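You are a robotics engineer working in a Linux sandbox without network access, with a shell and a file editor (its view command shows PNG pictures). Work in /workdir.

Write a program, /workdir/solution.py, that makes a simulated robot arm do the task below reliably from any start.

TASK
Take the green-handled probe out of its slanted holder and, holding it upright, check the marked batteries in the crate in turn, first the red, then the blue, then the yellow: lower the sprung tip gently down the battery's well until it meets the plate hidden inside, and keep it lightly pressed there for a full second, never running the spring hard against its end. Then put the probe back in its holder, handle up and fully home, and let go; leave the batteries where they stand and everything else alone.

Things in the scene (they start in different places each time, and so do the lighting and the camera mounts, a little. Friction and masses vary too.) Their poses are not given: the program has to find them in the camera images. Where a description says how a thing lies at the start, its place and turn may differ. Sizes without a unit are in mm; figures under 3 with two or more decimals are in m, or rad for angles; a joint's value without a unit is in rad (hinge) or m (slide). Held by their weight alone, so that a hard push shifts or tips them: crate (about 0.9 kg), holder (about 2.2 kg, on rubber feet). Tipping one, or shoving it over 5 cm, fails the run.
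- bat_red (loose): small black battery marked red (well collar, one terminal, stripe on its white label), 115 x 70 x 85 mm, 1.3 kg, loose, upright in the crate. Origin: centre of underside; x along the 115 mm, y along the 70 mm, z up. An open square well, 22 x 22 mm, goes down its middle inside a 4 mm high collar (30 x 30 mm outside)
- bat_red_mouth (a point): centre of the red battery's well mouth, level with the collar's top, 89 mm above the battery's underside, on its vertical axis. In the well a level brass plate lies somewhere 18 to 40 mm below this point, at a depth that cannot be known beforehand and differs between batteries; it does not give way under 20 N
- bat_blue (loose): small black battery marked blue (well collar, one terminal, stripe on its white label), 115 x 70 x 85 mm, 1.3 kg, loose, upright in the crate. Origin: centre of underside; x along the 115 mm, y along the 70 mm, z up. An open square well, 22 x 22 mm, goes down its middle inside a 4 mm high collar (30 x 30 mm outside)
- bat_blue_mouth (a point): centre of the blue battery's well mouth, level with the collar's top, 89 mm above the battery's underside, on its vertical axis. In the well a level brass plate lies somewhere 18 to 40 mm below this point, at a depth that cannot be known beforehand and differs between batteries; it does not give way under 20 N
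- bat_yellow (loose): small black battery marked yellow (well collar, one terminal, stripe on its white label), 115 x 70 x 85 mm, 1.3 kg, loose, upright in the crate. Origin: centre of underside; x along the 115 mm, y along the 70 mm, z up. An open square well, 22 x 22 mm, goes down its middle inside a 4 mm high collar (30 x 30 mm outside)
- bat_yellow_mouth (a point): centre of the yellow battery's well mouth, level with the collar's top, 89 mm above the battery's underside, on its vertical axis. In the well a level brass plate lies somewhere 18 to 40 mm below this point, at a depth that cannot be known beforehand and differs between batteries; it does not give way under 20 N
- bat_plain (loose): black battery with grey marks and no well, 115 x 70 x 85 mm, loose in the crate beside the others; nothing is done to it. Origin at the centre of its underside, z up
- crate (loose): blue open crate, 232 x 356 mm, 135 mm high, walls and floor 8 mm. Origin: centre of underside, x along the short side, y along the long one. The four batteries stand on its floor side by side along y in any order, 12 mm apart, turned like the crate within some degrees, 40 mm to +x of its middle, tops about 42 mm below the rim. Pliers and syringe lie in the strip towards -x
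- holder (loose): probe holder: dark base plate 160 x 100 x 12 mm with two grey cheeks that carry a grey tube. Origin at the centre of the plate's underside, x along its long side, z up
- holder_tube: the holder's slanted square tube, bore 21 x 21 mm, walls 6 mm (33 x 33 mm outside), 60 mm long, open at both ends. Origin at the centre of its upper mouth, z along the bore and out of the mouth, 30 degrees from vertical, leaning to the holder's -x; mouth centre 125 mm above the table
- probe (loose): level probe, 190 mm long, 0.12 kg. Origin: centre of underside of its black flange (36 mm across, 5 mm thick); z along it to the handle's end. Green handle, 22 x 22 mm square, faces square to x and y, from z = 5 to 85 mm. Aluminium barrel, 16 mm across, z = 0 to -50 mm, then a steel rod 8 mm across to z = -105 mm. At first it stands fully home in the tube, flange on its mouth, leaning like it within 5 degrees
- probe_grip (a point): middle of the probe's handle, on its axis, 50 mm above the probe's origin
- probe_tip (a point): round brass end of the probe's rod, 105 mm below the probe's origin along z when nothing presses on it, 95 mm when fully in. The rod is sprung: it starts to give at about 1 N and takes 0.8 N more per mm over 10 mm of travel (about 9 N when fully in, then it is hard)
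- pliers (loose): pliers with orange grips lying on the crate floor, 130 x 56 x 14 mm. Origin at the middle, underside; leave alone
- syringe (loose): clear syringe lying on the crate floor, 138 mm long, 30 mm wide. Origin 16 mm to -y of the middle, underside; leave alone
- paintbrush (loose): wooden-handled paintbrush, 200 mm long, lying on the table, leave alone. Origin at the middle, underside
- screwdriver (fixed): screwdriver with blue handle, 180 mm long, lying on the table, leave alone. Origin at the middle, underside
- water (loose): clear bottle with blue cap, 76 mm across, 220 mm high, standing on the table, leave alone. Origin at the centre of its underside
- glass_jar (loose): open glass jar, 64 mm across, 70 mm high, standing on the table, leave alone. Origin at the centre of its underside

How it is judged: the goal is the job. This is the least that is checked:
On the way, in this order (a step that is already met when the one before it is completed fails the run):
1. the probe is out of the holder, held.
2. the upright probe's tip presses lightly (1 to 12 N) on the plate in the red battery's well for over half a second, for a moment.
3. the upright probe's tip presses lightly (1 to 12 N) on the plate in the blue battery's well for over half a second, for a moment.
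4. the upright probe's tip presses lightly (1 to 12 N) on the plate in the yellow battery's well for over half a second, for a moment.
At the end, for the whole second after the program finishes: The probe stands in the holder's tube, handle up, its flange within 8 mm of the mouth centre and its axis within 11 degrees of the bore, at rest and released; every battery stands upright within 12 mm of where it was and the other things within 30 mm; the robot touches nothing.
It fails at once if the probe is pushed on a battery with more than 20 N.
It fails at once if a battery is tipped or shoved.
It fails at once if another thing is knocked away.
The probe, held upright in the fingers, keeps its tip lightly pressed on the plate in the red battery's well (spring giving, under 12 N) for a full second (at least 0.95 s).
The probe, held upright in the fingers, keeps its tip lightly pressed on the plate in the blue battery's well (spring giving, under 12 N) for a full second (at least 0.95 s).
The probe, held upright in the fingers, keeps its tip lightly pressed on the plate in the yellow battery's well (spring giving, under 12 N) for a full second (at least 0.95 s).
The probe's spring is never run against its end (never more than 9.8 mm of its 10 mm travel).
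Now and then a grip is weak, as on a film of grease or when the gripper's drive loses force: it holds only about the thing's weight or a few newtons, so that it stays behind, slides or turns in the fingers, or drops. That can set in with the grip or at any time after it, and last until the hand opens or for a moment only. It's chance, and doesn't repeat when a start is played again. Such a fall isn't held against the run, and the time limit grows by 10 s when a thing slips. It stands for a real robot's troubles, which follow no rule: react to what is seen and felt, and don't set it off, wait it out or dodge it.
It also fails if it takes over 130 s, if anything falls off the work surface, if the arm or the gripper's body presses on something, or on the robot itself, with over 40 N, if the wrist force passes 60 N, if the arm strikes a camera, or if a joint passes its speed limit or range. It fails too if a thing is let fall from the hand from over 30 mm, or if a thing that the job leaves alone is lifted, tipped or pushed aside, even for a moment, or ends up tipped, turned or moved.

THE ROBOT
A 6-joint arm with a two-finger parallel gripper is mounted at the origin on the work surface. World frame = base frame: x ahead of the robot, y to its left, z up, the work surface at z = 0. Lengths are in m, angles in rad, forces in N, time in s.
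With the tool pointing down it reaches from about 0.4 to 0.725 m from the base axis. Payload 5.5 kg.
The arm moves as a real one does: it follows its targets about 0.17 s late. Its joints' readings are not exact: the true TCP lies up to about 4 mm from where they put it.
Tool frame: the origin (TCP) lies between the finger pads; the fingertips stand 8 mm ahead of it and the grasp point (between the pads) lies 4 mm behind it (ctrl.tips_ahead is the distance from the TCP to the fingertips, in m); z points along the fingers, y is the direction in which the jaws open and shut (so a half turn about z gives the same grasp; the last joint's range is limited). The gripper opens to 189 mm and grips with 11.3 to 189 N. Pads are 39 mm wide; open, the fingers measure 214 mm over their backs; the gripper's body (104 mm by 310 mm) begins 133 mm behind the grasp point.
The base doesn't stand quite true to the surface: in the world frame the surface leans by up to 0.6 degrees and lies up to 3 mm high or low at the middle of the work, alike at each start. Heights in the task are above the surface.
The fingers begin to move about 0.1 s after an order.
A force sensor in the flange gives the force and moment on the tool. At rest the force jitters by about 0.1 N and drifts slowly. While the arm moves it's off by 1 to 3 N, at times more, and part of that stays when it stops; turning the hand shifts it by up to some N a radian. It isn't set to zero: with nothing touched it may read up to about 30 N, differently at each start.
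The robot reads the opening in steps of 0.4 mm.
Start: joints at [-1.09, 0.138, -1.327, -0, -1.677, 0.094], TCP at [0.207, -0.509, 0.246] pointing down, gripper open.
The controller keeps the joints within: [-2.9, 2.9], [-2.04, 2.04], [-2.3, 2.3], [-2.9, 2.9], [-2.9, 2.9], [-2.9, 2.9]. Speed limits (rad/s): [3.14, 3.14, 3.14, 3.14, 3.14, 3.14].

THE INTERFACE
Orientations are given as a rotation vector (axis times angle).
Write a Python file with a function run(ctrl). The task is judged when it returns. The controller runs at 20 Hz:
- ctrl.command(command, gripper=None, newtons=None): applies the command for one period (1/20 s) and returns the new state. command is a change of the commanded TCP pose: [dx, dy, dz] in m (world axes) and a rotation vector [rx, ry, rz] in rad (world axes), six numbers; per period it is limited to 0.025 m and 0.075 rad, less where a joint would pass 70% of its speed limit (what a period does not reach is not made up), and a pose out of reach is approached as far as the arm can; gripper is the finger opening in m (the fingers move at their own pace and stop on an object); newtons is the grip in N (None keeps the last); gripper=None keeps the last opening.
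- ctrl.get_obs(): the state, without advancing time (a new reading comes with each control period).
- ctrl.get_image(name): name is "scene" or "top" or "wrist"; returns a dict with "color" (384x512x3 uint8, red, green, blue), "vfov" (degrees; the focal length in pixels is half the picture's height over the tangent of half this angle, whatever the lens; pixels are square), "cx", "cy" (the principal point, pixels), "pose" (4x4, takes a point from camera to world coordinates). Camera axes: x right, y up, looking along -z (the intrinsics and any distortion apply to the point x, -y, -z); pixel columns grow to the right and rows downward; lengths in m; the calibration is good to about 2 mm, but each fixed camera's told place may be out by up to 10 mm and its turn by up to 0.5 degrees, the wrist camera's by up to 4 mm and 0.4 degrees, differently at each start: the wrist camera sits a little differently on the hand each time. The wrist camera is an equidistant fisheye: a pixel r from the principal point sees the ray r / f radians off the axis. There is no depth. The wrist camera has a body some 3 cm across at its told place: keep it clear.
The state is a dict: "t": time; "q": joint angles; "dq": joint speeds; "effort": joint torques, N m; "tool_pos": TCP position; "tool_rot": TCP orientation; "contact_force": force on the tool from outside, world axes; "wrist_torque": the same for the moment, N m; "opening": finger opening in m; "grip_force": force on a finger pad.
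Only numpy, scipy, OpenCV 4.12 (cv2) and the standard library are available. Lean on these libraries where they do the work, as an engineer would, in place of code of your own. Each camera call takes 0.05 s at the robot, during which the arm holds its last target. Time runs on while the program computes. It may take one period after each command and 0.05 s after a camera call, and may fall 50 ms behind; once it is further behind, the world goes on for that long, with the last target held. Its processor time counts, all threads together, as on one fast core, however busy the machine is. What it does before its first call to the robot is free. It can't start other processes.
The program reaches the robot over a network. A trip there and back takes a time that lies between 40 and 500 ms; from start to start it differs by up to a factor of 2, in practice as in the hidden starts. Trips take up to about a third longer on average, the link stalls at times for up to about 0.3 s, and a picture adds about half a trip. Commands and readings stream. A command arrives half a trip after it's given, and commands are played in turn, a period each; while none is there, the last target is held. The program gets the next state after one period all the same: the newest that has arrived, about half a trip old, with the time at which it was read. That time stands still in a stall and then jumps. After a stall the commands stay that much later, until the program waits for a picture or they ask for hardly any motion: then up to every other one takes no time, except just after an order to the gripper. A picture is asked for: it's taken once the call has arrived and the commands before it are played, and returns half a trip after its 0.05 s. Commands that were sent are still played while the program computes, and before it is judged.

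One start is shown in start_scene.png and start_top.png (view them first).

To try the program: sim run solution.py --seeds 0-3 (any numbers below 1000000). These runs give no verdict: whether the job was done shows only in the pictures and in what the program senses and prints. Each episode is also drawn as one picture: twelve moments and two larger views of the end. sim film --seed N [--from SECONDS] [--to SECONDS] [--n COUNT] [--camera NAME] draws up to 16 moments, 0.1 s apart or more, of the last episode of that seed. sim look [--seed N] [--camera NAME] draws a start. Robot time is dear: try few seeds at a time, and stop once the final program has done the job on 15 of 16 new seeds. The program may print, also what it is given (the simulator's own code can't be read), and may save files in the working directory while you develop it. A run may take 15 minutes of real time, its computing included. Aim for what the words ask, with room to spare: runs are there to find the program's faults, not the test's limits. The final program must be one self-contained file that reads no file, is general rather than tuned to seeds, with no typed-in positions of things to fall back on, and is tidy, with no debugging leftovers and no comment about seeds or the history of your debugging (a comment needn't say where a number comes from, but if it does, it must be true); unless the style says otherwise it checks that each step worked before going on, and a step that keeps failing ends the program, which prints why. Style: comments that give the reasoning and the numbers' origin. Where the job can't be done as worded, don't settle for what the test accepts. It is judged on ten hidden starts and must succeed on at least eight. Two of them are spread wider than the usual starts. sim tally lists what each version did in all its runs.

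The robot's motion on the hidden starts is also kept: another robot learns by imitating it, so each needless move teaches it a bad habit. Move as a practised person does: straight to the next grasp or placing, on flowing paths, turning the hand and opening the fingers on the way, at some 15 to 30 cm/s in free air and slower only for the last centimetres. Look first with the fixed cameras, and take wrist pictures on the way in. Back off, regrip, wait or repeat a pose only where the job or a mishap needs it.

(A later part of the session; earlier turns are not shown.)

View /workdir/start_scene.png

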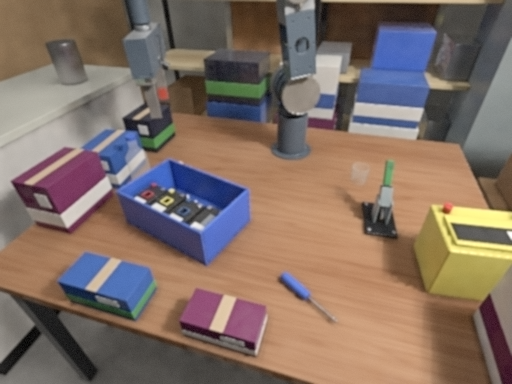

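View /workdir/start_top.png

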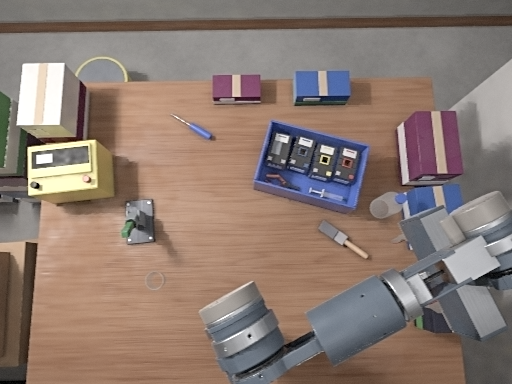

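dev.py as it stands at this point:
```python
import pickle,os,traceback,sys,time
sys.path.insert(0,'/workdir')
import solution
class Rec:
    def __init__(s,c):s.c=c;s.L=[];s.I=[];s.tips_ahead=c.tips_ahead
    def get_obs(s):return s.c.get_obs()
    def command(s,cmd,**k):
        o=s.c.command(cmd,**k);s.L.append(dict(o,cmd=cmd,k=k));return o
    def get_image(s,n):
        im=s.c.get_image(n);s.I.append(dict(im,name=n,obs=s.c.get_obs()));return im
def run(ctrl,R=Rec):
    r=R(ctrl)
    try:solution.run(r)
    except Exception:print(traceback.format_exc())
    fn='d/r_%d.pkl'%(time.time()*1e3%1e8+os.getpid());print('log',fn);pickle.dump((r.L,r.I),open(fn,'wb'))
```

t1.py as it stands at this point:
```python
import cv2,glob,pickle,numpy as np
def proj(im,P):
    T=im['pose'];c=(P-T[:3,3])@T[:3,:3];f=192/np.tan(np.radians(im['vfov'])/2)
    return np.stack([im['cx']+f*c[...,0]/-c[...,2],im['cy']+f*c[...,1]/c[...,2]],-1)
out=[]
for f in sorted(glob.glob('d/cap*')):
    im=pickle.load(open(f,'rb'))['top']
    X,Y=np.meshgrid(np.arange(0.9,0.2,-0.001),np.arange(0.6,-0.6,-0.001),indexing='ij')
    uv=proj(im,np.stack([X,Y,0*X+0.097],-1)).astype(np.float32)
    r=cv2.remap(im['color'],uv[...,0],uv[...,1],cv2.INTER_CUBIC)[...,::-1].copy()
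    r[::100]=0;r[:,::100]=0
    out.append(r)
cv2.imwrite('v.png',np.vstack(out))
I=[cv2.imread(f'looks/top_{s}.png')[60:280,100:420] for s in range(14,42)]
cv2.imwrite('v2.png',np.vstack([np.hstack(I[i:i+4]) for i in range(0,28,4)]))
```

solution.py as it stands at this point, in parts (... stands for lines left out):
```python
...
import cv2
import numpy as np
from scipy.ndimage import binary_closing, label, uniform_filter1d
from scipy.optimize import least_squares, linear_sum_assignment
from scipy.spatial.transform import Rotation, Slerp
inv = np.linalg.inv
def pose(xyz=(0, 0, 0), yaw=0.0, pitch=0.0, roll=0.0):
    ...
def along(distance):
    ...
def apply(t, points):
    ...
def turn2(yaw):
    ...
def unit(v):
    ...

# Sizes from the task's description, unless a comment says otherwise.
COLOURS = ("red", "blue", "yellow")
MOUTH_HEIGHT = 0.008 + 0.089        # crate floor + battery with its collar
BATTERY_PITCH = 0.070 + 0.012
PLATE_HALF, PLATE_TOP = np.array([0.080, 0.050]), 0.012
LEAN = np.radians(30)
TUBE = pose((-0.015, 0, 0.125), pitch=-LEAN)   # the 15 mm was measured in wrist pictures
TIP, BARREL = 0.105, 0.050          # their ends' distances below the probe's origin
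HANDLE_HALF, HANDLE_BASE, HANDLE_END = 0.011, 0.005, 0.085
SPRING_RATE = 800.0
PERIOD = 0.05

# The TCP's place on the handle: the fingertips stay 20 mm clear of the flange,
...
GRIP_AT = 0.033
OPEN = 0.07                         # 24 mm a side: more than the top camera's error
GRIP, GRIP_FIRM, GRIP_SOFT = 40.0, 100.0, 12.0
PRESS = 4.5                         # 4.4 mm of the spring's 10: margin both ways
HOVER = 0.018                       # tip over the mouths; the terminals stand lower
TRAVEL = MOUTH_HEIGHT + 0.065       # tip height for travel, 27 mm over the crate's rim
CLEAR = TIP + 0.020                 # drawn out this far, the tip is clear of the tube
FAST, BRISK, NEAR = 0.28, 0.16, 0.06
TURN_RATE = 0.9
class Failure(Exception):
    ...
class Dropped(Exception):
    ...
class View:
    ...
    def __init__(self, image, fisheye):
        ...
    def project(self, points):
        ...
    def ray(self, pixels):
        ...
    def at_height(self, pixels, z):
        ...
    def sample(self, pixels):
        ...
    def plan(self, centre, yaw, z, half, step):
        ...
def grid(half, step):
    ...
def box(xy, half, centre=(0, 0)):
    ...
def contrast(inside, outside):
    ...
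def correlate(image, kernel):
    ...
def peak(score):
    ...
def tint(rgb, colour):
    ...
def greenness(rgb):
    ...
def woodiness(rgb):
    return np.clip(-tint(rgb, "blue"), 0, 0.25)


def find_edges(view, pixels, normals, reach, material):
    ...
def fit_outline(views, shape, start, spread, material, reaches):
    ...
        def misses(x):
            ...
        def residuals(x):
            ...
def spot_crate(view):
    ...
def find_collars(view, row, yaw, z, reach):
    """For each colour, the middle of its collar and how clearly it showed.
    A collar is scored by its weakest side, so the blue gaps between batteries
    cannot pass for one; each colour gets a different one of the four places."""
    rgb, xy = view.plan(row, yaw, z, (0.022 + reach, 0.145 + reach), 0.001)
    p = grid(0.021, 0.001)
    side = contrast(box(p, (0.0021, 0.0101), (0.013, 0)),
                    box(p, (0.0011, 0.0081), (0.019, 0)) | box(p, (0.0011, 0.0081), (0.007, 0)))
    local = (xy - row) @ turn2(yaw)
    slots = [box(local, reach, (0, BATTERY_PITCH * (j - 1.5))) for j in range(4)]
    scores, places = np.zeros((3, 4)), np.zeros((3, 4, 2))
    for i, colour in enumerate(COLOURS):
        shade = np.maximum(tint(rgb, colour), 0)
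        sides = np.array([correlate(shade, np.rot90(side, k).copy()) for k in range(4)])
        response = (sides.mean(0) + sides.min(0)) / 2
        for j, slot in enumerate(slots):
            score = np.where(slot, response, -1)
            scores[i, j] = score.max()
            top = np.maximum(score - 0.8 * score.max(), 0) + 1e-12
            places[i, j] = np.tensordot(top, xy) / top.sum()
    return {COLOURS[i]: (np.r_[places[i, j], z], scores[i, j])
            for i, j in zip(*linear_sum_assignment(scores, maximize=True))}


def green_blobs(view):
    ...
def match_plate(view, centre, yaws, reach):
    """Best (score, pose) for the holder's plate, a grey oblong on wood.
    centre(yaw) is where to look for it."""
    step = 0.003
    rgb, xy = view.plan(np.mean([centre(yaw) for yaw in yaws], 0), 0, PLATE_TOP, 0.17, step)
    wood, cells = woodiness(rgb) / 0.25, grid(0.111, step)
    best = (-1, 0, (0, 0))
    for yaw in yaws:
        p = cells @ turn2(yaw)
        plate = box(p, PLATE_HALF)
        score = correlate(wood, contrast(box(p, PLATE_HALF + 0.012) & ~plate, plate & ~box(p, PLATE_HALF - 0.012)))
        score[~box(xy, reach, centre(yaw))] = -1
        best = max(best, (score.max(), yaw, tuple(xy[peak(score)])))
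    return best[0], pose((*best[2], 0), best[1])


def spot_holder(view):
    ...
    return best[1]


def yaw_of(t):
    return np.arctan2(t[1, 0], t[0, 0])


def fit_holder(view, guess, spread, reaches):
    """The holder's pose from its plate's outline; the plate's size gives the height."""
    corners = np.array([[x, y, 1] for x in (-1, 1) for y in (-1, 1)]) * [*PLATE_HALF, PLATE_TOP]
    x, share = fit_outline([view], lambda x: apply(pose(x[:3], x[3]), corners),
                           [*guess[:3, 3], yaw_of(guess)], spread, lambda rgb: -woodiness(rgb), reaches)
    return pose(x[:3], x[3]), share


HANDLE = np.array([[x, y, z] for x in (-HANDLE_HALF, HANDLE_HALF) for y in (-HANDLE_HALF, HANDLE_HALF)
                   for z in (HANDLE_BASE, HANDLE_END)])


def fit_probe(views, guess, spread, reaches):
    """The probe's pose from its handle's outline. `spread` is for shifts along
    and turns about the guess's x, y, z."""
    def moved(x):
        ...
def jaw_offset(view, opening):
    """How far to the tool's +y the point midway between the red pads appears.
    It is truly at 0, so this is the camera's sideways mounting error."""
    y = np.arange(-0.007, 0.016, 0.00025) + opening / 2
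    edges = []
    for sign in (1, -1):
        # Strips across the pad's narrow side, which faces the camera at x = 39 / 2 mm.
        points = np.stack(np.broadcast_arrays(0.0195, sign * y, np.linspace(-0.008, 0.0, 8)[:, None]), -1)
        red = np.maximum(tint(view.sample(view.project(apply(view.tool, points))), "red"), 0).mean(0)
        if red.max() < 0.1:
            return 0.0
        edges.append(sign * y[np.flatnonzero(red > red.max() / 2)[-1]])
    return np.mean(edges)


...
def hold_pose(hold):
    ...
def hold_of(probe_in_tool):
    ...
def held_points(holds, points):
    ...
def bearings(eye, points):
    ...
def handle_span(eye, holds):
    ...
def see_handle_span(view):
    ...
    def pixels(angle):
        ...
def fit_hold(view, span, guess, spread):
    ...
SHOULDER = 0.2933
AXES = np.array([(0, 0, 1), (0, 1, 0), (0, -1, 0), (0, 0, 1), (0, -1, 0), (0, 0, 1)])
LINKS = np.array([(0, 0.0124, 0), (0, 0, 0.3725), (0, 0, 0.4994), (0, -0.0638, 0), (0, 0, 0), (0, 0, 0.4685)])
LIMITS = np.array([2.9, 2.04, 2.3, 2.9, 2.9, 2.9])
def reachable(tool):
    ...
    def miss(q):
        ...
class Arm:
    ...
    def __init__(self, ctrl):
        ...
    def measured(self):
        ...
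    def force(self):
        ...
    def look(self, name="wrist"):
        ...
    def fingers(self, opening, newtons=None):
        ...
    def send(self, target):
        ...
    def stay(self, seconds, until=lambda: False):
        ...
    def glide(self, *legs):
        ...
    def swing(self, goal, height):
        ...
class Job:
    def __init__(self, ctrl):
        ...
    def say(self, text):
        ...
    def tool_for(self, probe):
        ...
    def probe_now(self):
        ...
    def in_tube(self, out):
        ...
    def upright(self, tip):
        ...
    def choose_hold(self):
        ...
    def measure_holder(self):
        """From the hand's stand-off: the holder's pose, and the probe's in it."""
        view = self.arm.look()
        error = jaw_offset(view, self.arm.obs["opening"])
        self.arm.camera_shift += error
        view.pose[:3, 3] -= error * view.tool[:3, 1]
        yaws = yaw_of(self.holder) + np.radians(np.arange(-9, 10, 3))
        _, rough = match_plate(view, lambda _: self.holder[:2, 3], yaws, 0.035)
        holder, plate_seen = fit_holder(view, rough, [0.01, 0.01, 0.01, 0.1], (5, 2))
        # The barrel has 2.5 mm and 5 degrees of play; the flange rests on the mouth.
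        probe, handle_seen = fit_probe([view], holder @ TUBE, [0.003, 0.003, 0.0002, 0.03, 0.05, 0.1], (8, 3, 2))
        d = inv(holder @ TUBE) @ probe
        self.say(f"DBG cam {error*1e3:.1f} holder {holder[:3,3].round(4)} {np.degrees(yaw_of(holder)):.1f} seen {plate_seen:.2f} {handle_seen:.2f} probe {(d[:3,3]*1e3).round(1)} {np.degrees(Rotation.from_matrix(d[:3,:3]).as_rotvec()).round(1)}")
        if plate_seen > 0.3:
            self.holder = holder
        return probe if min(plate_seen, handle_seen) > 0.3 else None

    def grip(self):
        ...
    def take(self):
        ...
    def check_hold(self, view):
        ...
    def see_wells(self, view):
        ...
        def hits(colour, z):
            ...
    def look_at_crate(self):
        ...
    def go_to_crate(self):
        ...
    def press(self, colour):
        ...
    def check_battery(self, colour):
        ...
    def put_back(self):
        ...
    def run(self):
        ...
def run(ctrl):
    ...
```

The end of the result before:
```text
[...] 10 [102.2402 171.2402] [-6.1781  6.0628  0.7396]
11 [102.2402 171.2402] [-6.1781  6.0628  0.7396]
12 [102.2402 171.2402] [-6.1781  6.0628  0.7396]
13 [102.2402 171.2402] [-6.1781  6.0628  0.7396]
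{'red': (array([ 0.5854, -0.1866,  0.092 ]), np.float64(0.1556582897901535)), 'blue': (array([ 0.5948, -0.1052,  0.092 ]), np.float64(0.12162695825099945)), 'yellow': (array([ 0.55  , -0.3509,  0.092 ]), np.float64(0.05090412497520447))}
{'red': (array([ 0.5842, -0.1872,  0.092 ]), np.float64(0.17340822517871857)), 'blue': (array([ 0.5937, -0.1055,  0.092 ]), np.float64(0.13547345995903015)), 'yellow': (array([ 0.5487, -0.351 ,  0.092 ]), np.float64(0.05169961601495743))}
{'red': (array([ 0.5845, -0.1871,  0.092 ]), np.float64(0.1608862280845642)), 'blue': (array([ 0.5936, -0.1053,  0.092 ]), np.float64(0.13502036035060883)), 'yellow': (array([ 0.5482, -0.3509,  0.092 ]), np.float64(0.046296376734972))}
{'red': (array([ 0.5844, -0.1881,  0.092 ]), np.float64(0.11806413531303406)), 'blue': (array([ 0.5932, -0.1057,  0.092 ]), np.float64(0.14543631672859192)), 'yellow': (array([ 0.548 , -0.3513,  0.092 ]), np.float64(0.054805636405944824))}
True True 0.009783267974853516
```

```bash
cd /workdir; python3 - <<'E'
s=open('solution.py').read()
s=s.replace("shade = np.maximum(tint(rgb, colour), 0)","shade = np.maximum(tint(rgb, colour), 0) * rgb.max(-1) / rgb.mean()     # the dark brass is yellow too")
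open('solution.py','w').write(s)
E
cat >> t9.py <<'E'
out=[]
def draw(v,polys,c):
    u,w=c;a=cv2.resize(v.rgb[w-45:w+45,u-35:u+35,::-1].astype('u1'),None,fx=7,fy=7,interpolation=cv2.INTER_CUBIC)
    for P in polys:cv2.polylines(a,[((v.project(P)-[u-35,w-45]+.5)*7).astype('i4')],True,(0,0,255),1)
    out.append(a)
sq=np.array([[1,1,0],[1,-1,0],[-1,-1,0],[-1,1,0]]);H=pose((.4313,.3264,-.008),.157)
for im in [I1[5],I1[9],I[2],I[4],I[13],I[14]]:
    v=V(im);T=H@TUBE;p,b=fit_probe([v],T@pose((-.003,0,0)),[0.003, 0.003, 0.0002, 0.03, 0.05, 0.1], (8, 3, 2))
    draw(v,[apply(T,sq*.0165),apply(T,sq*.0105),apply(T,sq*.0165-[0,0,.06]),apply(H,sq*[.08,.05,0]+[0,0,.012])]+([apply(p,sq*.011+[0,0,z]) for z in(.005,.085)] if im is not I[4] and im is not I[13] else []),v.project(T[:3,3]).round().astype(int)+[0,8])
cv2.imwrite('v.png',np.vstack([np.hstack(out[:3]),np.hstack(out[3:])]))
E
OMP_NUM_THREADS=1 python3 t9.py | cut -c1-200| sed -n '1,42p;60,64p'
```

View /workdir/v.png

```text
0 [-0. -0.] 2.0 [(8, 0.09), (5, 0.05), (9, 0.06)] 0.66
1 [-0. -0.] 3.0 [(9, 0.08), (3, 0.05), (10, 0.07)] 0.8
2 [-0. -0.] 0.0 [(8, 0.09), (6, 0.05), (9, 0.04)] 0.51
3 [ 0.003 -0.   ] 1.0 [(7, 0.08), (6, 0.06), (10, 0.04)] 0.81
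4 [-0. -0.] 1.0 [(7, 0.06), (6, 0.05), (8, 0.06)] 0.65
5 [-0. -0.] 0.0 [(7, 0.07), (8, 0.06), (9, 0.06)] 0.65
6 [ 0.003 -0.   ] 2.0 [(7, 0.07), (3, 0.04), (9, 0.04)] 0.5
7 [-0. -0.] -2.0 [(7, 0.11), (6, 0.06), (9, 0.05)] 0.79
8 [-0. -0.] -2.0 [(7, 0.07), (5, 0.05), (9, 0.08)] 0.65
9 [-0. -0.] -1.0 [(7, 0.05), (6, 0.05), (8, 0.04)] 0.66
10 [0.003 0.003] -2.0 [(7, 0.05), (5, 0.06), (9, 0.07)] 1.08
11 [-0. -0.] 1.0 [(8, 0.08), (7, 0.06), (9, 0.09)] 0.64
12 [-0. -0.] 0.0 [(7, 0.08), (6, 0.05), (10, 0.07)] 0.49
13 [-0. -0.] 0.0 [(7, 0.08), (7, 0.04), (7, 0.03)] 0.5
14 [-0. -0.] 2.0 [(8, 0.08), (8, 0.06), (9, 0.04)] 0.51
15 [-0. -0.] 3.0 [(9, 0.06), (1, 0.02), (9, 0.05)] 0.5
16 [-0. -0.] 3.0 [(8, 0.08), (6, 0.06), (9, 0.06)] 0.51
17 [-0. -0.] 0.0 [(8, 0.06), (7, 0.04), (9, 0.04)] 0.36
18 [-0. -0.] 0.0 [(9, 0.06), (37, 0.04), (10, 0.08)] 0.8
19 [-0. -0.] 0.0 [(9, 0.08), (6, 0.04), (8, 0.03)] 0.66
20 [-0.     0.003] -0.0 [(7, 0.09), (7, 0.03), (8, 0.03)] 0.66
21 [-0. -0.] 1.0 [(7, 0.06), (5, 0.05), (8, 0.03)] 0.51
22 [-0. -0.] -2.0 [(7, 0.09), (5, 0.05), (10, 0.04)] 0.74
23 [-0.     0.003] 5.0 [(8, 0.09), (6, 0.06), (9, 0.04)] 0.65
24 [-0.003  0.003] 0.0 [(9, 0.09), (6, 0.06), (10, 0.05)] 0.65
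25 [-0. -0.] 2.0 [(8, 0.08), (4, 0.03), (17, 0.01)] 0.5
26 [-0. -0.] 1.0 [(9, 0.05), (7, 0.04), (9, 0.07)] 0.92
27 [-0. -0.] 1.0 [(7, 0.06), (6, 0.05), (8, 0.08)] 0.64
28 [-0. -0.] 1.0 [(8, 0.1), (7, 0.05), (9, 0.03)] 0.64
29 [-0. -0.] -1.0 [(8, 0.1), (7, 0.04), (10, 0.07)] 0.64
30 [-0.     0.003] 1.0 [(8, 0.08), (4, 0.04), (9, 0.05)] 0.5
31 [ 0.003 -0.   ] 1.0 [(6, 0.1), (9, 0.06), (8, 0.04)] 0.49
32 [-0. -0.] -3.0 [(8, 0.09), (8, 0.06), (9, 0.09)] 0.64
33 [-0. -0.] 0.0 [(7, 0.07), (6, 0.05), (10, 0.06)] 0.64
34 [0.018 0.003] -2.0 [(8, 0.07), (2, 0.04), (6, 0.03)] 0.5
35 [-0. -0.] -1.0 [(8, 0.07), (2, 0.04), (8, 0.04)] 0.5
36 [-0. -0.] 3.0 [(7, 0.07), (4, 0.04), (9, 0.05)] 0.5
37 [-0. -0.] -3.0 [(7, 0.11), (5, 0.05), (9, 0.08)] 0.92
38 [-0. -0.] 0.0 [(8, 0.06), (6, 0.05), (9, 0.05)] 0.93
39 [-0.003  0.003] 2.0 [(9, 0.09), (7, 0.05), (8, 0.03)] 0.64
40 [ 0.003 -0.   ] -2.0 [(8, 0.09), (7, 0.04), (9, 0.07)] 0.93
41 [-0. -0.] 0.0 [(8, 0.04), (6, 0.03), (1, 0.02)] 0.5
{'red': (array([ 0.5852, -0.1863,  0.092 ]), np.float64(0.4417663812637329)), 'blue': (array([ 0.5946, -0.1047,  0.092 ]), np.float64(0.1567191481590271)), 'yellow': (array([ 0.5469, -0.3462,  0.092 ]
{'red': (array([ 0.5842, -0.1867,  0.092 ]), np.float64(0.44316956400871277)), 'blue': (array([ 0.5937, -0.1052,  0.092 ]), np.float64(0.1841883361339569)), 'yellow': (array([ 0.5462, -0.3466,  0.092 
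{'red': (array([ 0.5843, -0.1867,  0.092 ]), np.float64(0.3412477970123291)), 'blue': (array([ 0.5936, -0.1051,  0.092 ]), np.float64(0.1819690763950348)), 'yellow': (array([ 0.546 , -0.3465,  0.092 ]
{'red': (array([ 0.5849, -0.187 ,  0.092 ]), np.float64(0.2554166615009308)), 'blue': (array([ 0.5929, -0.1052,  0.092 ]), np.float64(0.1857905387878418)), 'yellow': (array([ 0.5456, -0.347 ,  0.092 ]
True True 0.008955955505371094
```

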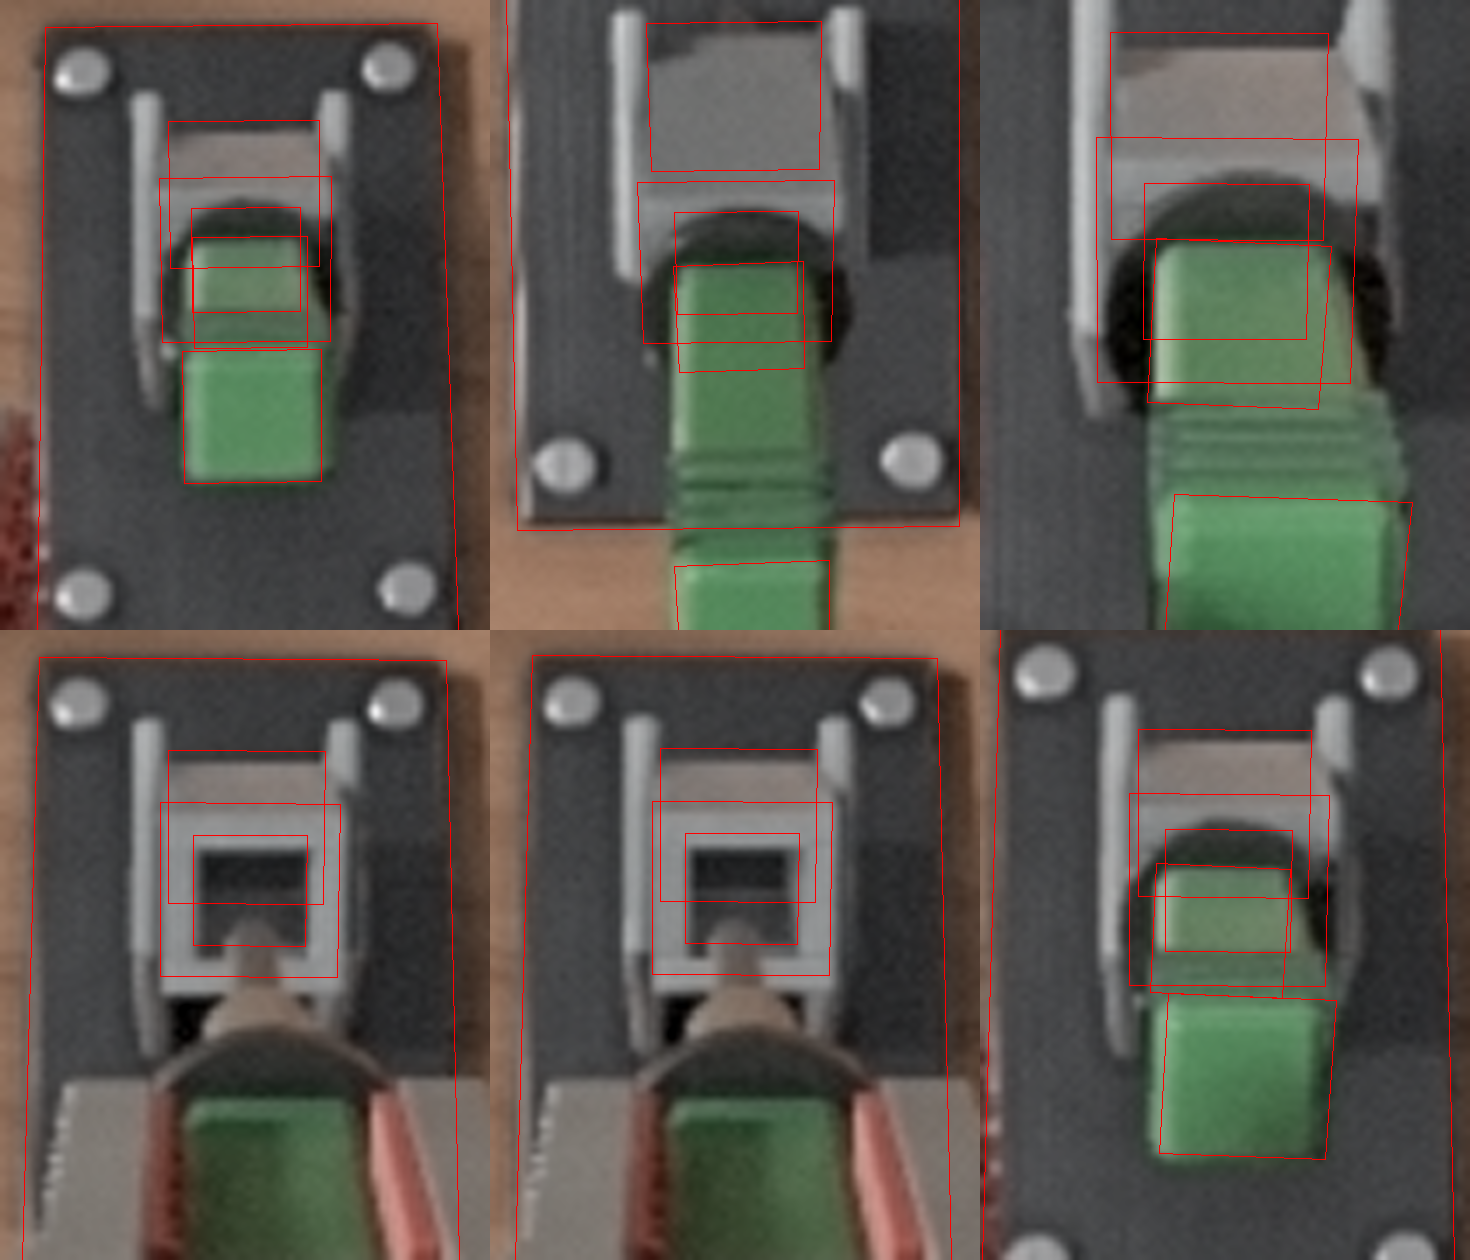

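```bash
cd /workdir; python3 - <<'E'
s=open('solution.py').read()
s=s.replace("TUBE = pose((-0.015, 0, 0.125), pitch=-LEAN)   # the 15 mm was measured in wrist pictures",
"""# The mouth's offset and the screw heads on the plate were measured in wrist pictures.
TUBE = pose((-0.0175, 0, 0.125), pitch=-LEAN)
SCREWS = np.array([[x, y, 0.014] for x in (0.0665, -0.0665) for y in (0.0388, -0.0388)])""")
a=s.index("def fit_holder");b=s.index("HANDLE = np.array")
s=s[:a]+'''def find_screw(view, place):
    """The pixel of the light screw head (13 mm across) near `place`, or None."""
    step = 0.0005
    rgb, xy = view.plan(place, 0, place[2], 0.014, step)
    cells = grid(0.0095, step)
    radius, quarter = np.hypot(*cells.T).T, np.arctan2(*cells.T).T // (np.pi / 2) % 4
    light = np.log(rgb.min(-1) + 20)
    quarters = np.array([correlate(light, contrast((quarter == k) & (radius < 0.0062) & (radius > 0.003),
                                                   (quarter == k) & (radius > 0.0068) & (radius < 0.0095)))
                         for k in range(4)])
    score = np.where(box(xy, 0.0045, place), quarters.mean(0), 0)
    if quarters.min(0)[peak(score)] < 0.15:         # hidden, or lost in glare
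        return None
    top = np.maximum(score - 0.85 * score.max(), 0)
    return view.project(np.r_[np.tensordot(top, xy) / top.sum(), place[2]])


def fit_holder(view, guess, spread, reaches):
    """The holder's pose (x, y, z, yaw within `spread` of the guess) and the share
    of its plate's outline that was seen. The plate's size gives the height.
    Shadows bias the outline by a pixel, so the screws have the last word."""
    corners = np.array([[x, y, 1] for x in (-1, 1) for y in (-1, 1)]) * [*PLATE_HALF, PLATE_TOP]
    start = np.r_[guess[:3, 3], yaw_of(guess)]
    outline, share = fit_outline([view], lambda x: apply(pose(x[:3], x[3]), corners), start, spread,
                                 lambda rgb: -woodiness(rgb), reaches)
    found = [(screw, find_screw(view, apply(pose(outline[:3], outline[3]), screw))) for screw in SCREWS]
    found = [(screw, pixel) for screw, pixel in found if pixel is not None]
    trust = np.minimum(spread, [0.001, 0.001, 0.003, 0.01])
    x = least_squares(lambda x: np.concatenate([(x - outline) / trust] + [
        (view.project(apply(pose(x[:3], x[3]), screw)) - pixel) / 0.2 for screw, pixel in found]),
        outline, x_scale=trust).x
    print("DBG screws", len(found), ((x-outline)*[1e3,1e3,1e3,57.3]).round(1))
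    return pose(x[:3], x[3]), share


'''+s[b:]
s=s.replace("fit_probe([view], holder @ TUBE, [0.003, 0.003, 0.0002, 0.03, 0.05, 0.1], (8, 3, 2))","fit_probe([view], holder @ TUBE, [0.003, 0.003, 0.0002, 0.02, 0.05, 0.02], (8, 4, 2))")
open('solution.py','w').write(s)
E
cat > t10.py <<'E'
from solution import *
import pickle,glob,time
np.set_printoptions(precision=4,suppress=True,linewidth=200)
L,I=pickle.load(open('d/ex2.pkl','rb'));L1,I1=pickle.load(open('d/ex1.pkl','rb'))
o=I[0]['obs'];T=pose(o['tool_pos']);T[:3,:3]=Rotation.from_rotvec(o['tool_rot']).as_matrix();cam=inv(T)@I[0]['pose']
def V(im):v=View(im,True);v.tool=v.pose@inv(cam);return v
out=[]
for im in [I1[4],I1[5],I1[8],I1[9],I[1],I[2],I[14]]:
    v=V(im);t=time.time();_,r=match_plate(v,lambda _:np.array([.44,.32]),np.radians(np.arange(0,19,3)),.035);h,a=fit_holder(v,r,[.01,.01,.01,.1],(5,2));p,b=fit_probe([v],h@TUBE,[0.003, 0.003, 0.0002, 0.02, 0.05, 0.02], (8, 4, 2));d=inv(h@TUBE)@p
    print(jaw_offset(v,.06),h[:3,3],yaw_of(h),a,b,d[:3,3]*1e3,np.degrees(Rotation.from_matrix(d[:3,:3]).as_rotvec()),time.time()-t)
for i in(4,13):print(fit_holder(V(I[i]),h,[0.003, 0.003, 0.0001, 0.02], (4, 2))[0][:3,3])
for im in(I1[5],I[6]):
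  v=V(im);a=cv2.resize(v.rgb[190:300,200:340,::-1].astype('u1'),None,fx=5,fy=5,interpolation=cv2.INTER_CUBIC);op=im['obs']['opening']/2
  for s in(1,-1):
    for x in(.0195,-.0195):cv2.polylines(a,[((v.project(apply(v.tool,[[x,s*op,.008],[x,s*op,-.016],[x,s*(op+.004),-.016],[x,s*(op+.004),.008]]))-[200,190]+.5)*5).astype('i4')],True,(255,255,0))
  out.append(a)
caps=[pickle.load(open(f,'rb'))['top'] for f in sorted(glob.glob('d/cap*'))];o2=[]
for s in(18,34,25,41):
    v=View(dict(caps[0],color=cv2.imread(f'looks/top_{s}.png')[...,::-1]),False);row,yaw=spot_crate(v);h=spot_holder(v);c=find_collars(v,row,yaw,.097,.018)
    a=cv2.resize(v.rgb[85:255,110:390,::-1].astype('u1'),None,fx=2.5,fy=2.5,interpolation=cv2.INTER_CUBIC)
    for p in list(apply(h,SCREWS))+[c[k][0] for k in c]:cv2.circle(a,((v.project(p)-[110,85]+.5)*2.5).astype(int),2,(0,255,0),-1)
    o2.append(a)
cv2.imwrite('v.png',np.vstack([np.hstack(out),np.hstack(o2[:2]),np.hstack(o2[2:])]))
E
python3 t10.py
```

View /workdir/v.png

```text
DBG screws 4 [ 2.1  0.9 -3.9  1. ]
0.0 [ 0.433   0.3278 -0.0119] 0.16704234351758046 0.8928571428571429 0.9404761904761905 [-3.6829 -1.4763  0.0173] [-0.076   0.3308  0.1116] 0.07377195358276367
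DBG screws 4 [ 1.8  1.  -2.3  0.8]
0.0 [ 0.4328  0.3278 -0.011 ] 0.1664284870965585 0.8392857142857143 0.8452380952380952 [-3.5662 -1.4097  0.0149] [-0.3001  0.2711 -0.0001] 0.07667374610900879
DBG screws 4 [ 1.1  0.8 -2.1  1.4]
0.0 [ 0.4327  0.3269 -0.0106] 0.16523157364572522 0.8035714285714286 0.9404761904761905 [-4.4948 -1.4317  0.024 ] [-0.0959  0.8448  0.2537] 0.07509660720825195
DBG screws 4 [-0.5  0.4 -2.2 -0.4]
0.0 [ 0.4328  0.3266 -0.0091] 0.1615447628977486 0.8214285714285714 0.9642857142857143 [-6.8007 -0.0908  0.0332] [1.0067 0.5767 0.2453] 0.06968545913696289
DBG screws 4 [ 1.5  1.4 -1.7 -0. ]
0.0 [ 0.4329  0.3276 -0.0115] 0.16772814091871655 0.8928571428571429 0.9642857142857143 [-4.0463 -1.0268  0.0154] [-0.1326  0.6621  0.0668] 0.0683891773223877
DBG screws 4 [ 1.  -0.4 -0.9  0.5]
0.0 [ 0.4325  0.3257 -0.0088] 0.16334625488219223 0.75 0.8214285714285714 [-5.129  -0.3555  0.0271] [ 1.607   1.0276 -1.4889] 0.07448410987854004
DBG screws 4 [ 1.5  0.2 -1.4  0.5]
0.0 [ 0.4327  0.3269 -0.01  ] 0.16584448913127514 0.8392857142857143 0.8333333333333334 [-4.1721  1.4145  0.0171] [ 1.6156  1.2886 -1.1404] 0.0767214298248291
DBG screws 2 [ 0.4  1.3  0.  -0.2]
[ 0.4324  0.3274 -0.01  ]
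DBG screws 2 [0.6 1.  0.  0.1]
[ 0.4324  0.3274 -0.01  ]
```

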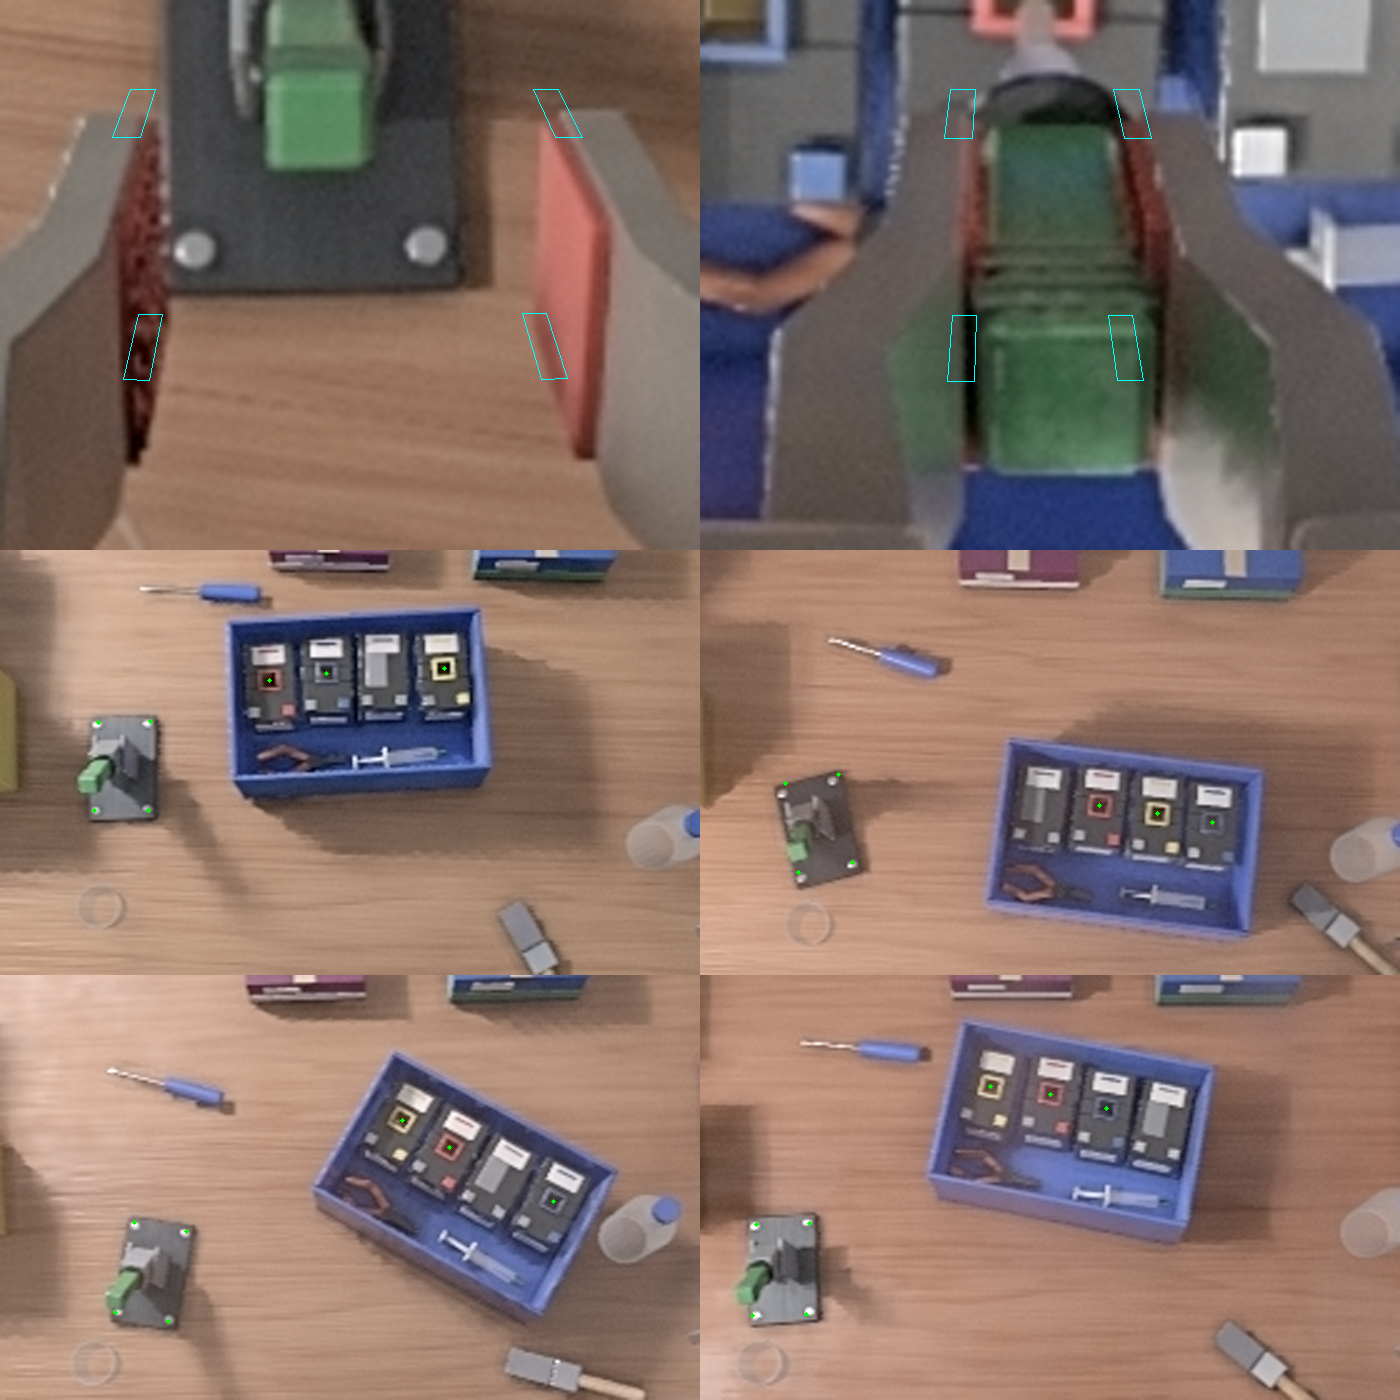

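```bash
cd /workdir; sed -i 's/np.linspace(-0.008, 0.0, 8)/np.linspace(-0.022, -0.010, 8)/; s/np.clip(-tint(rgb, "blue"), 0, 0.25)/np.clip(-tint(rgb, "blue"), 0, 0.4)/; s/woodiness(rgb) \/ 0.25/woodiness(rgb) \/ 0.4/; s/0.0665, -0.0665) for y in (0.0388, -0.0388/0.066, -0.066) for y in (0.0385, -0.0385/' solution.py; python3 t10.py | grep -v DBG; OMP_NUM_THREADS=1 python3 t9.py | head -42 | cut -c1-28 | paste - - - -;  sim run dev.py --seeds 1-2
```

```text
0.0008750000000000008 [ 0.4321  0.3276 -0.0085] 0.16681830675690798 0.8928571428571429 0.9523809523809523 [-3.9306 -1.5909  0.0146] [-0.1321  0.7611  0.0876] 0.06824684143066406
0.0008750000000000008 [ 0.4318  0.3277 -0.0072] 0.16627301041439677 0.875 0.8928571428571429 [-3.9034 -1.5226  0.0155] [-0.3008  0.7272  0.0449] 0.07123947143554688
0.0008750000000000008 [ 0.432   0.3268 -0.0072] 0.16540048613220082 0.8035714285714286 0.9761904761904762 [-4.6715 -1.5461  0.0209] [-0.1888  1.2669  0.2177] 0.07819342613220215
0.0006250000000000006 [ 0.4328  0.3266 -0.0056] 0.16147279886844002 0.8214285714285714 0.9523809523809523 [-6.767  -0.3754  0.0344] [0.8119 1.3813 0.2478] 0.07349634170532227
0.0008750000000000008 [ 0.432   0.3275 -0.0077] 0.1676533920797799 0.875 0.9761904761904762 [-4.1668 -0.1664  0.0142] [ 1.0286  0.9315 -1.3633] 0.07036495208740234
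0.0008750000000000008 [ 0.432   0.3257 -0.006 ] 0.16343982001887744 0.7678571428571429 0.8214285714285714 [-5.2955 -0.4274  0.0222] [ 1.401   1.5674 -1.229 ] 0.07491302490234375
0.0008750000000000008 [ 0.432   0.3268 -0.0068] 0.1658776040083191 0.9107142857142857 0.8690476190476191 [-4.4063  1.3988  0.0163] [ 1.4982  1.6484 -1.0477] 0.07608747482299805
[ 0.4316  0.3272 -0.0068]
[ 0.4316  0.3272 -0.0068]
0 [ 0.003 -0.   ] 2.0 [(8, 0	1 [-0.     0.003] 3.0 [(9, 0	2 [ 0.003 -0.003] 0.0 [(8, 0	3 [ 0.003 -0.   ] 1.0 [(7, 0
4 [-0. -0.] 1.0 [(7, 0.06), 	5 [-0. -0.] 0.0 [(7, 0.07), 	6 [-0.003 -0.   ] 2.0 [(7, 0	7 [-0. -0.] -2.0 [(7, 0.11),
8 [-0. -0.] -2.0 [(7, 0.07),	9 [-0. -0.] -1.0 [(7, 0.05),	10 [0.003 0.003] -2.0 [(7, 0	11 [-0. -0.] 1.0 [(8, 0.08),
12 [ 0.003 -0.   ] 0.0 [(7, 	13 [-0. -0.] 0.0 [(7, 0.08),	14 [-0. -0.] 2.0 [(8, 0.08),	15 [-0. -0.] 3.0 [(9, 0.06),
16 [-0. -0.] 3.0 [(8, 0.08),	17 [-0. -0.] 0.0 [(8, 0.06),	18 [-0. -0.] 0.0 [(9, 0.06),	19 [ 0.003 -0.   ] 0.0 [(9, 
20 [-0.     0.003] -0.0 [(7,	21 [ 0.003 -0.   ] 1.0 [(7, 	22 [-0. -0.] -2.0 [(7, 0.09)	23 [-0.     0.003] 5.0 [(8, 
24 [-0.003  0.003] 0.0 [(9, 	25 [-0. -0.] 2.0 [(8, 0.08),	26 [-0. -0.] 1.0 [(9, 0.05),	27 [ 0.003 -0.   ] 1.0 [(7, 
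28 [-0. -0.] 1.0 [(8, 0.1), 	29 [-0. -0.] -1.0 [(8, 0.1),	30 [-0. -0.] 1.0 [(8, 0.08),	31 [ 0.003 -0.   ] 1.0 [(6, 
32 [-0. -0.] -3.0 [(8, 0.09)	33 [ 0.003 -0.   ] 0.0 [(7, 	34 [0.015 0.006] 3.0 [(8, 0.	35 [-0. -0.] -1.0 [(8, 0.07)
36 [-0. -0.] 3.0 [(7, 0.07),	37 [-0. -0.] -3.0 [(7, 0.11)	38 [-0. -0.] 0.0 [(8, 0.06),	39 [-0.003  0.003] 2.0 [(9, 
40 [ 0.003 -0.   ] -2.0 [(8,	41 [-0. -0.] 0.0 [(8, 0.04),		
seed 1: ran (51.28 s, 0.58 s of it while the program computed)
  peaks (forces smoothed over 0.04 s; joint_speed as a share of its limit): {'wrist_N': 9.96, 'joint_speed': 0.42}
  printed:
    DBG screws 4 [ 0.4 -0.1  1.5  0. ]
      5.8 s  DBG cam -2.3 holder [ 0.3675  0.3012 -0.0076] -3.5 seen 0.96 0.99 probe [-4.3  0.1  0. ] [ 0.5  1.7 -0.5]
     10.5 s  DBG hold [-0.25727027  0.39991977 -1.78840595] -> [-0.91707267  0.33463783 -0.85114206]
     13.3 s  DBG span change [ 1.  -0.7] grip 40
     13.3 s  DBG wells [ 0.6723 -0.1596  0.0894] 0.44 [ 0.6832 -0.0787  0.0894] 0.29 [0.7024 0.002  0.0894] 0.29
     20.0 s  red: 5.0 N at 27 mm DBG dz 0.8 lat [ 0.0001 -0.0003]
     21.6 s  DBG span change [ 1. -1.] grip 40
     21.6 s  DBG wells [ 0.6723 -0.1586  0.0947] 0.26 [ 0.6831 -0.0786  0.0947] 0.30 [0.7021 0.0011 0.0947] 0.33
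     28.3 s  blue: 4.6 N at 30 mm DBG dz 0.6 lat [ 0.0002 -0.0002]
     29.9 s  DBG span change [ 1. -1.] grip 40
     29.9 s  DBG wells [ 0.6723 -0.1585  0.095 ] 0.48 [ 0.6831 -0.0786  0.095 ] 0.18 [0.7021 0.0011 0.095 ] 0.31
     38.8 s  yellow: 4.6 N at 48 mm DBG dz 0.9 lat [ 0.0002 -0.    ]
     40.7 s  DBG span change [ 1. -1.] grip 40
     40.7 s  DBG wells [ 0.6723 -0.1584  0.0955] 0.45 [ 0.6831 -0.0786  0.0955] 0.31 [0.7021 0.001  0.0955] 0.20
     44.2 s  DBG span change [ 0.  -0.7] grip 40
    DBG screws 2 [ 1.5 -0.3  0.  -0.2]
     44.2 s  DBG holder moved [-0.2 -0.1  0. ] 0.1 0.61
     47.8 s  DBG in: out 3.8 push 1.3 f [ 0.1  0.9 -0.2]
    DBG screws 4 [ 0.3 -0.1  1.6 -0.1]
     49.8 s  DBG cam 0.1 holder [ 0.3675  0.3012 -0.0074] -3.4 seen 0.96 0.95 probe [-4.4  0.3  0. ] [ 0.1  1.4 -0.2]
    log d/r_14181541.pkl
seed 2: ran (54.66 s, 0.28 s of it while the program computed)
  peaks (forces smoothed over 0.04 s; joint_speed as a share of its limit): {'wrist_N': 19.32, 'joint_speed': 0.41}
  printed:
    DBG screws 4 [ 1.  -0.3 -0.6 -0. ]
      5.3 s  DBG cam 0.5 holder [ 0.5377  0.1986 -0.0086] -18.0 seen 0.93 0.88 probe [-4.7 -0.4  0. ] [-0.6  0.8 -0.3]
     10.2 s  DBG hold [-0.29090966  0.38060732 -0.82274088] -> [-0.97304548  0.34447303 -0.67682214]
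     13.0 s  DBG span change [-0.2  0. ] grip 40
     13.0 s  DBG wells [ 0.6508 -0.2686  0.0884] 0.42 [ 0.6797 -0.1903  0.0884] 0.27 [ 0.6961 -0.1091  0.0884] 0.15
     20.5 s  red: 4.8 N at 29 mm DBG dz -0.0 lat [ 0.0001 -0.0005]
     22.1 s  DBG span change [0. 0.] grip 40
     22.1 s  DBG wells [ 0.6518 -0.2672  0.0959] 0.24 [ 0.6802 -0.1901  0.0959] 0.26 [ 0.6963 -0.1103  0.0959] 0.18
     31.8 s  blue: 5.4 N at 51 mm DBG dz 1.0 lat [ 0.0001 -0.0007]
     33.6 s  DBG span change [0. 0.] grip 40
     33.6 s  DBG wells [ 0.6518 -0.2672  0.096 ] 0.42 [ 0.6802 -0.1901  0.096 ] 0.16 [ 0.6963 -0.1104  0.096 ] 0.17
     42.3 s  yellow: 4.6 N at 43 mm DBG dz 0.3 lat [ 0.0002 -0.0002]
     44.2 s  DBG span change [ 0. -1.] grip 40
     44.2 s  DBG wells [ 0.6517 -0.2673  0.0953] 0.41 [ 0.6801 -0.1901  0.0953] 0.26 [ 0.6963 -0.1102  0.0953] 0.10
     47.3 s  DBG span change [0. 0.] grip 40
    DBG screws 2 [0.8 0.4 0.  0. ]
     47.3 s  DBG holder moved [-0.4 -0.2 -0. ] 0.1 0.64
     51.1 s  DBG in: out 3.4 push 4.8 f [1.9 0.1 0.6]
    DBG screws 4 [0.7 0.  0.5 0.3]
     53.2 s  DBG cam 0.3 holder [ 0.5378  0.1987 -0.0088] -18.0 seen 0.95 0.79 probe [-5.  -1.8  0. ] [-0.9  0.8 -0.3]
    log d/r_14189348.pkl
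seed 1 drawn, picture: /workdir/pics/film_6_1.png
seed 2 drawn, picture: /workdir/pics/film_6_2.png
2 run
```

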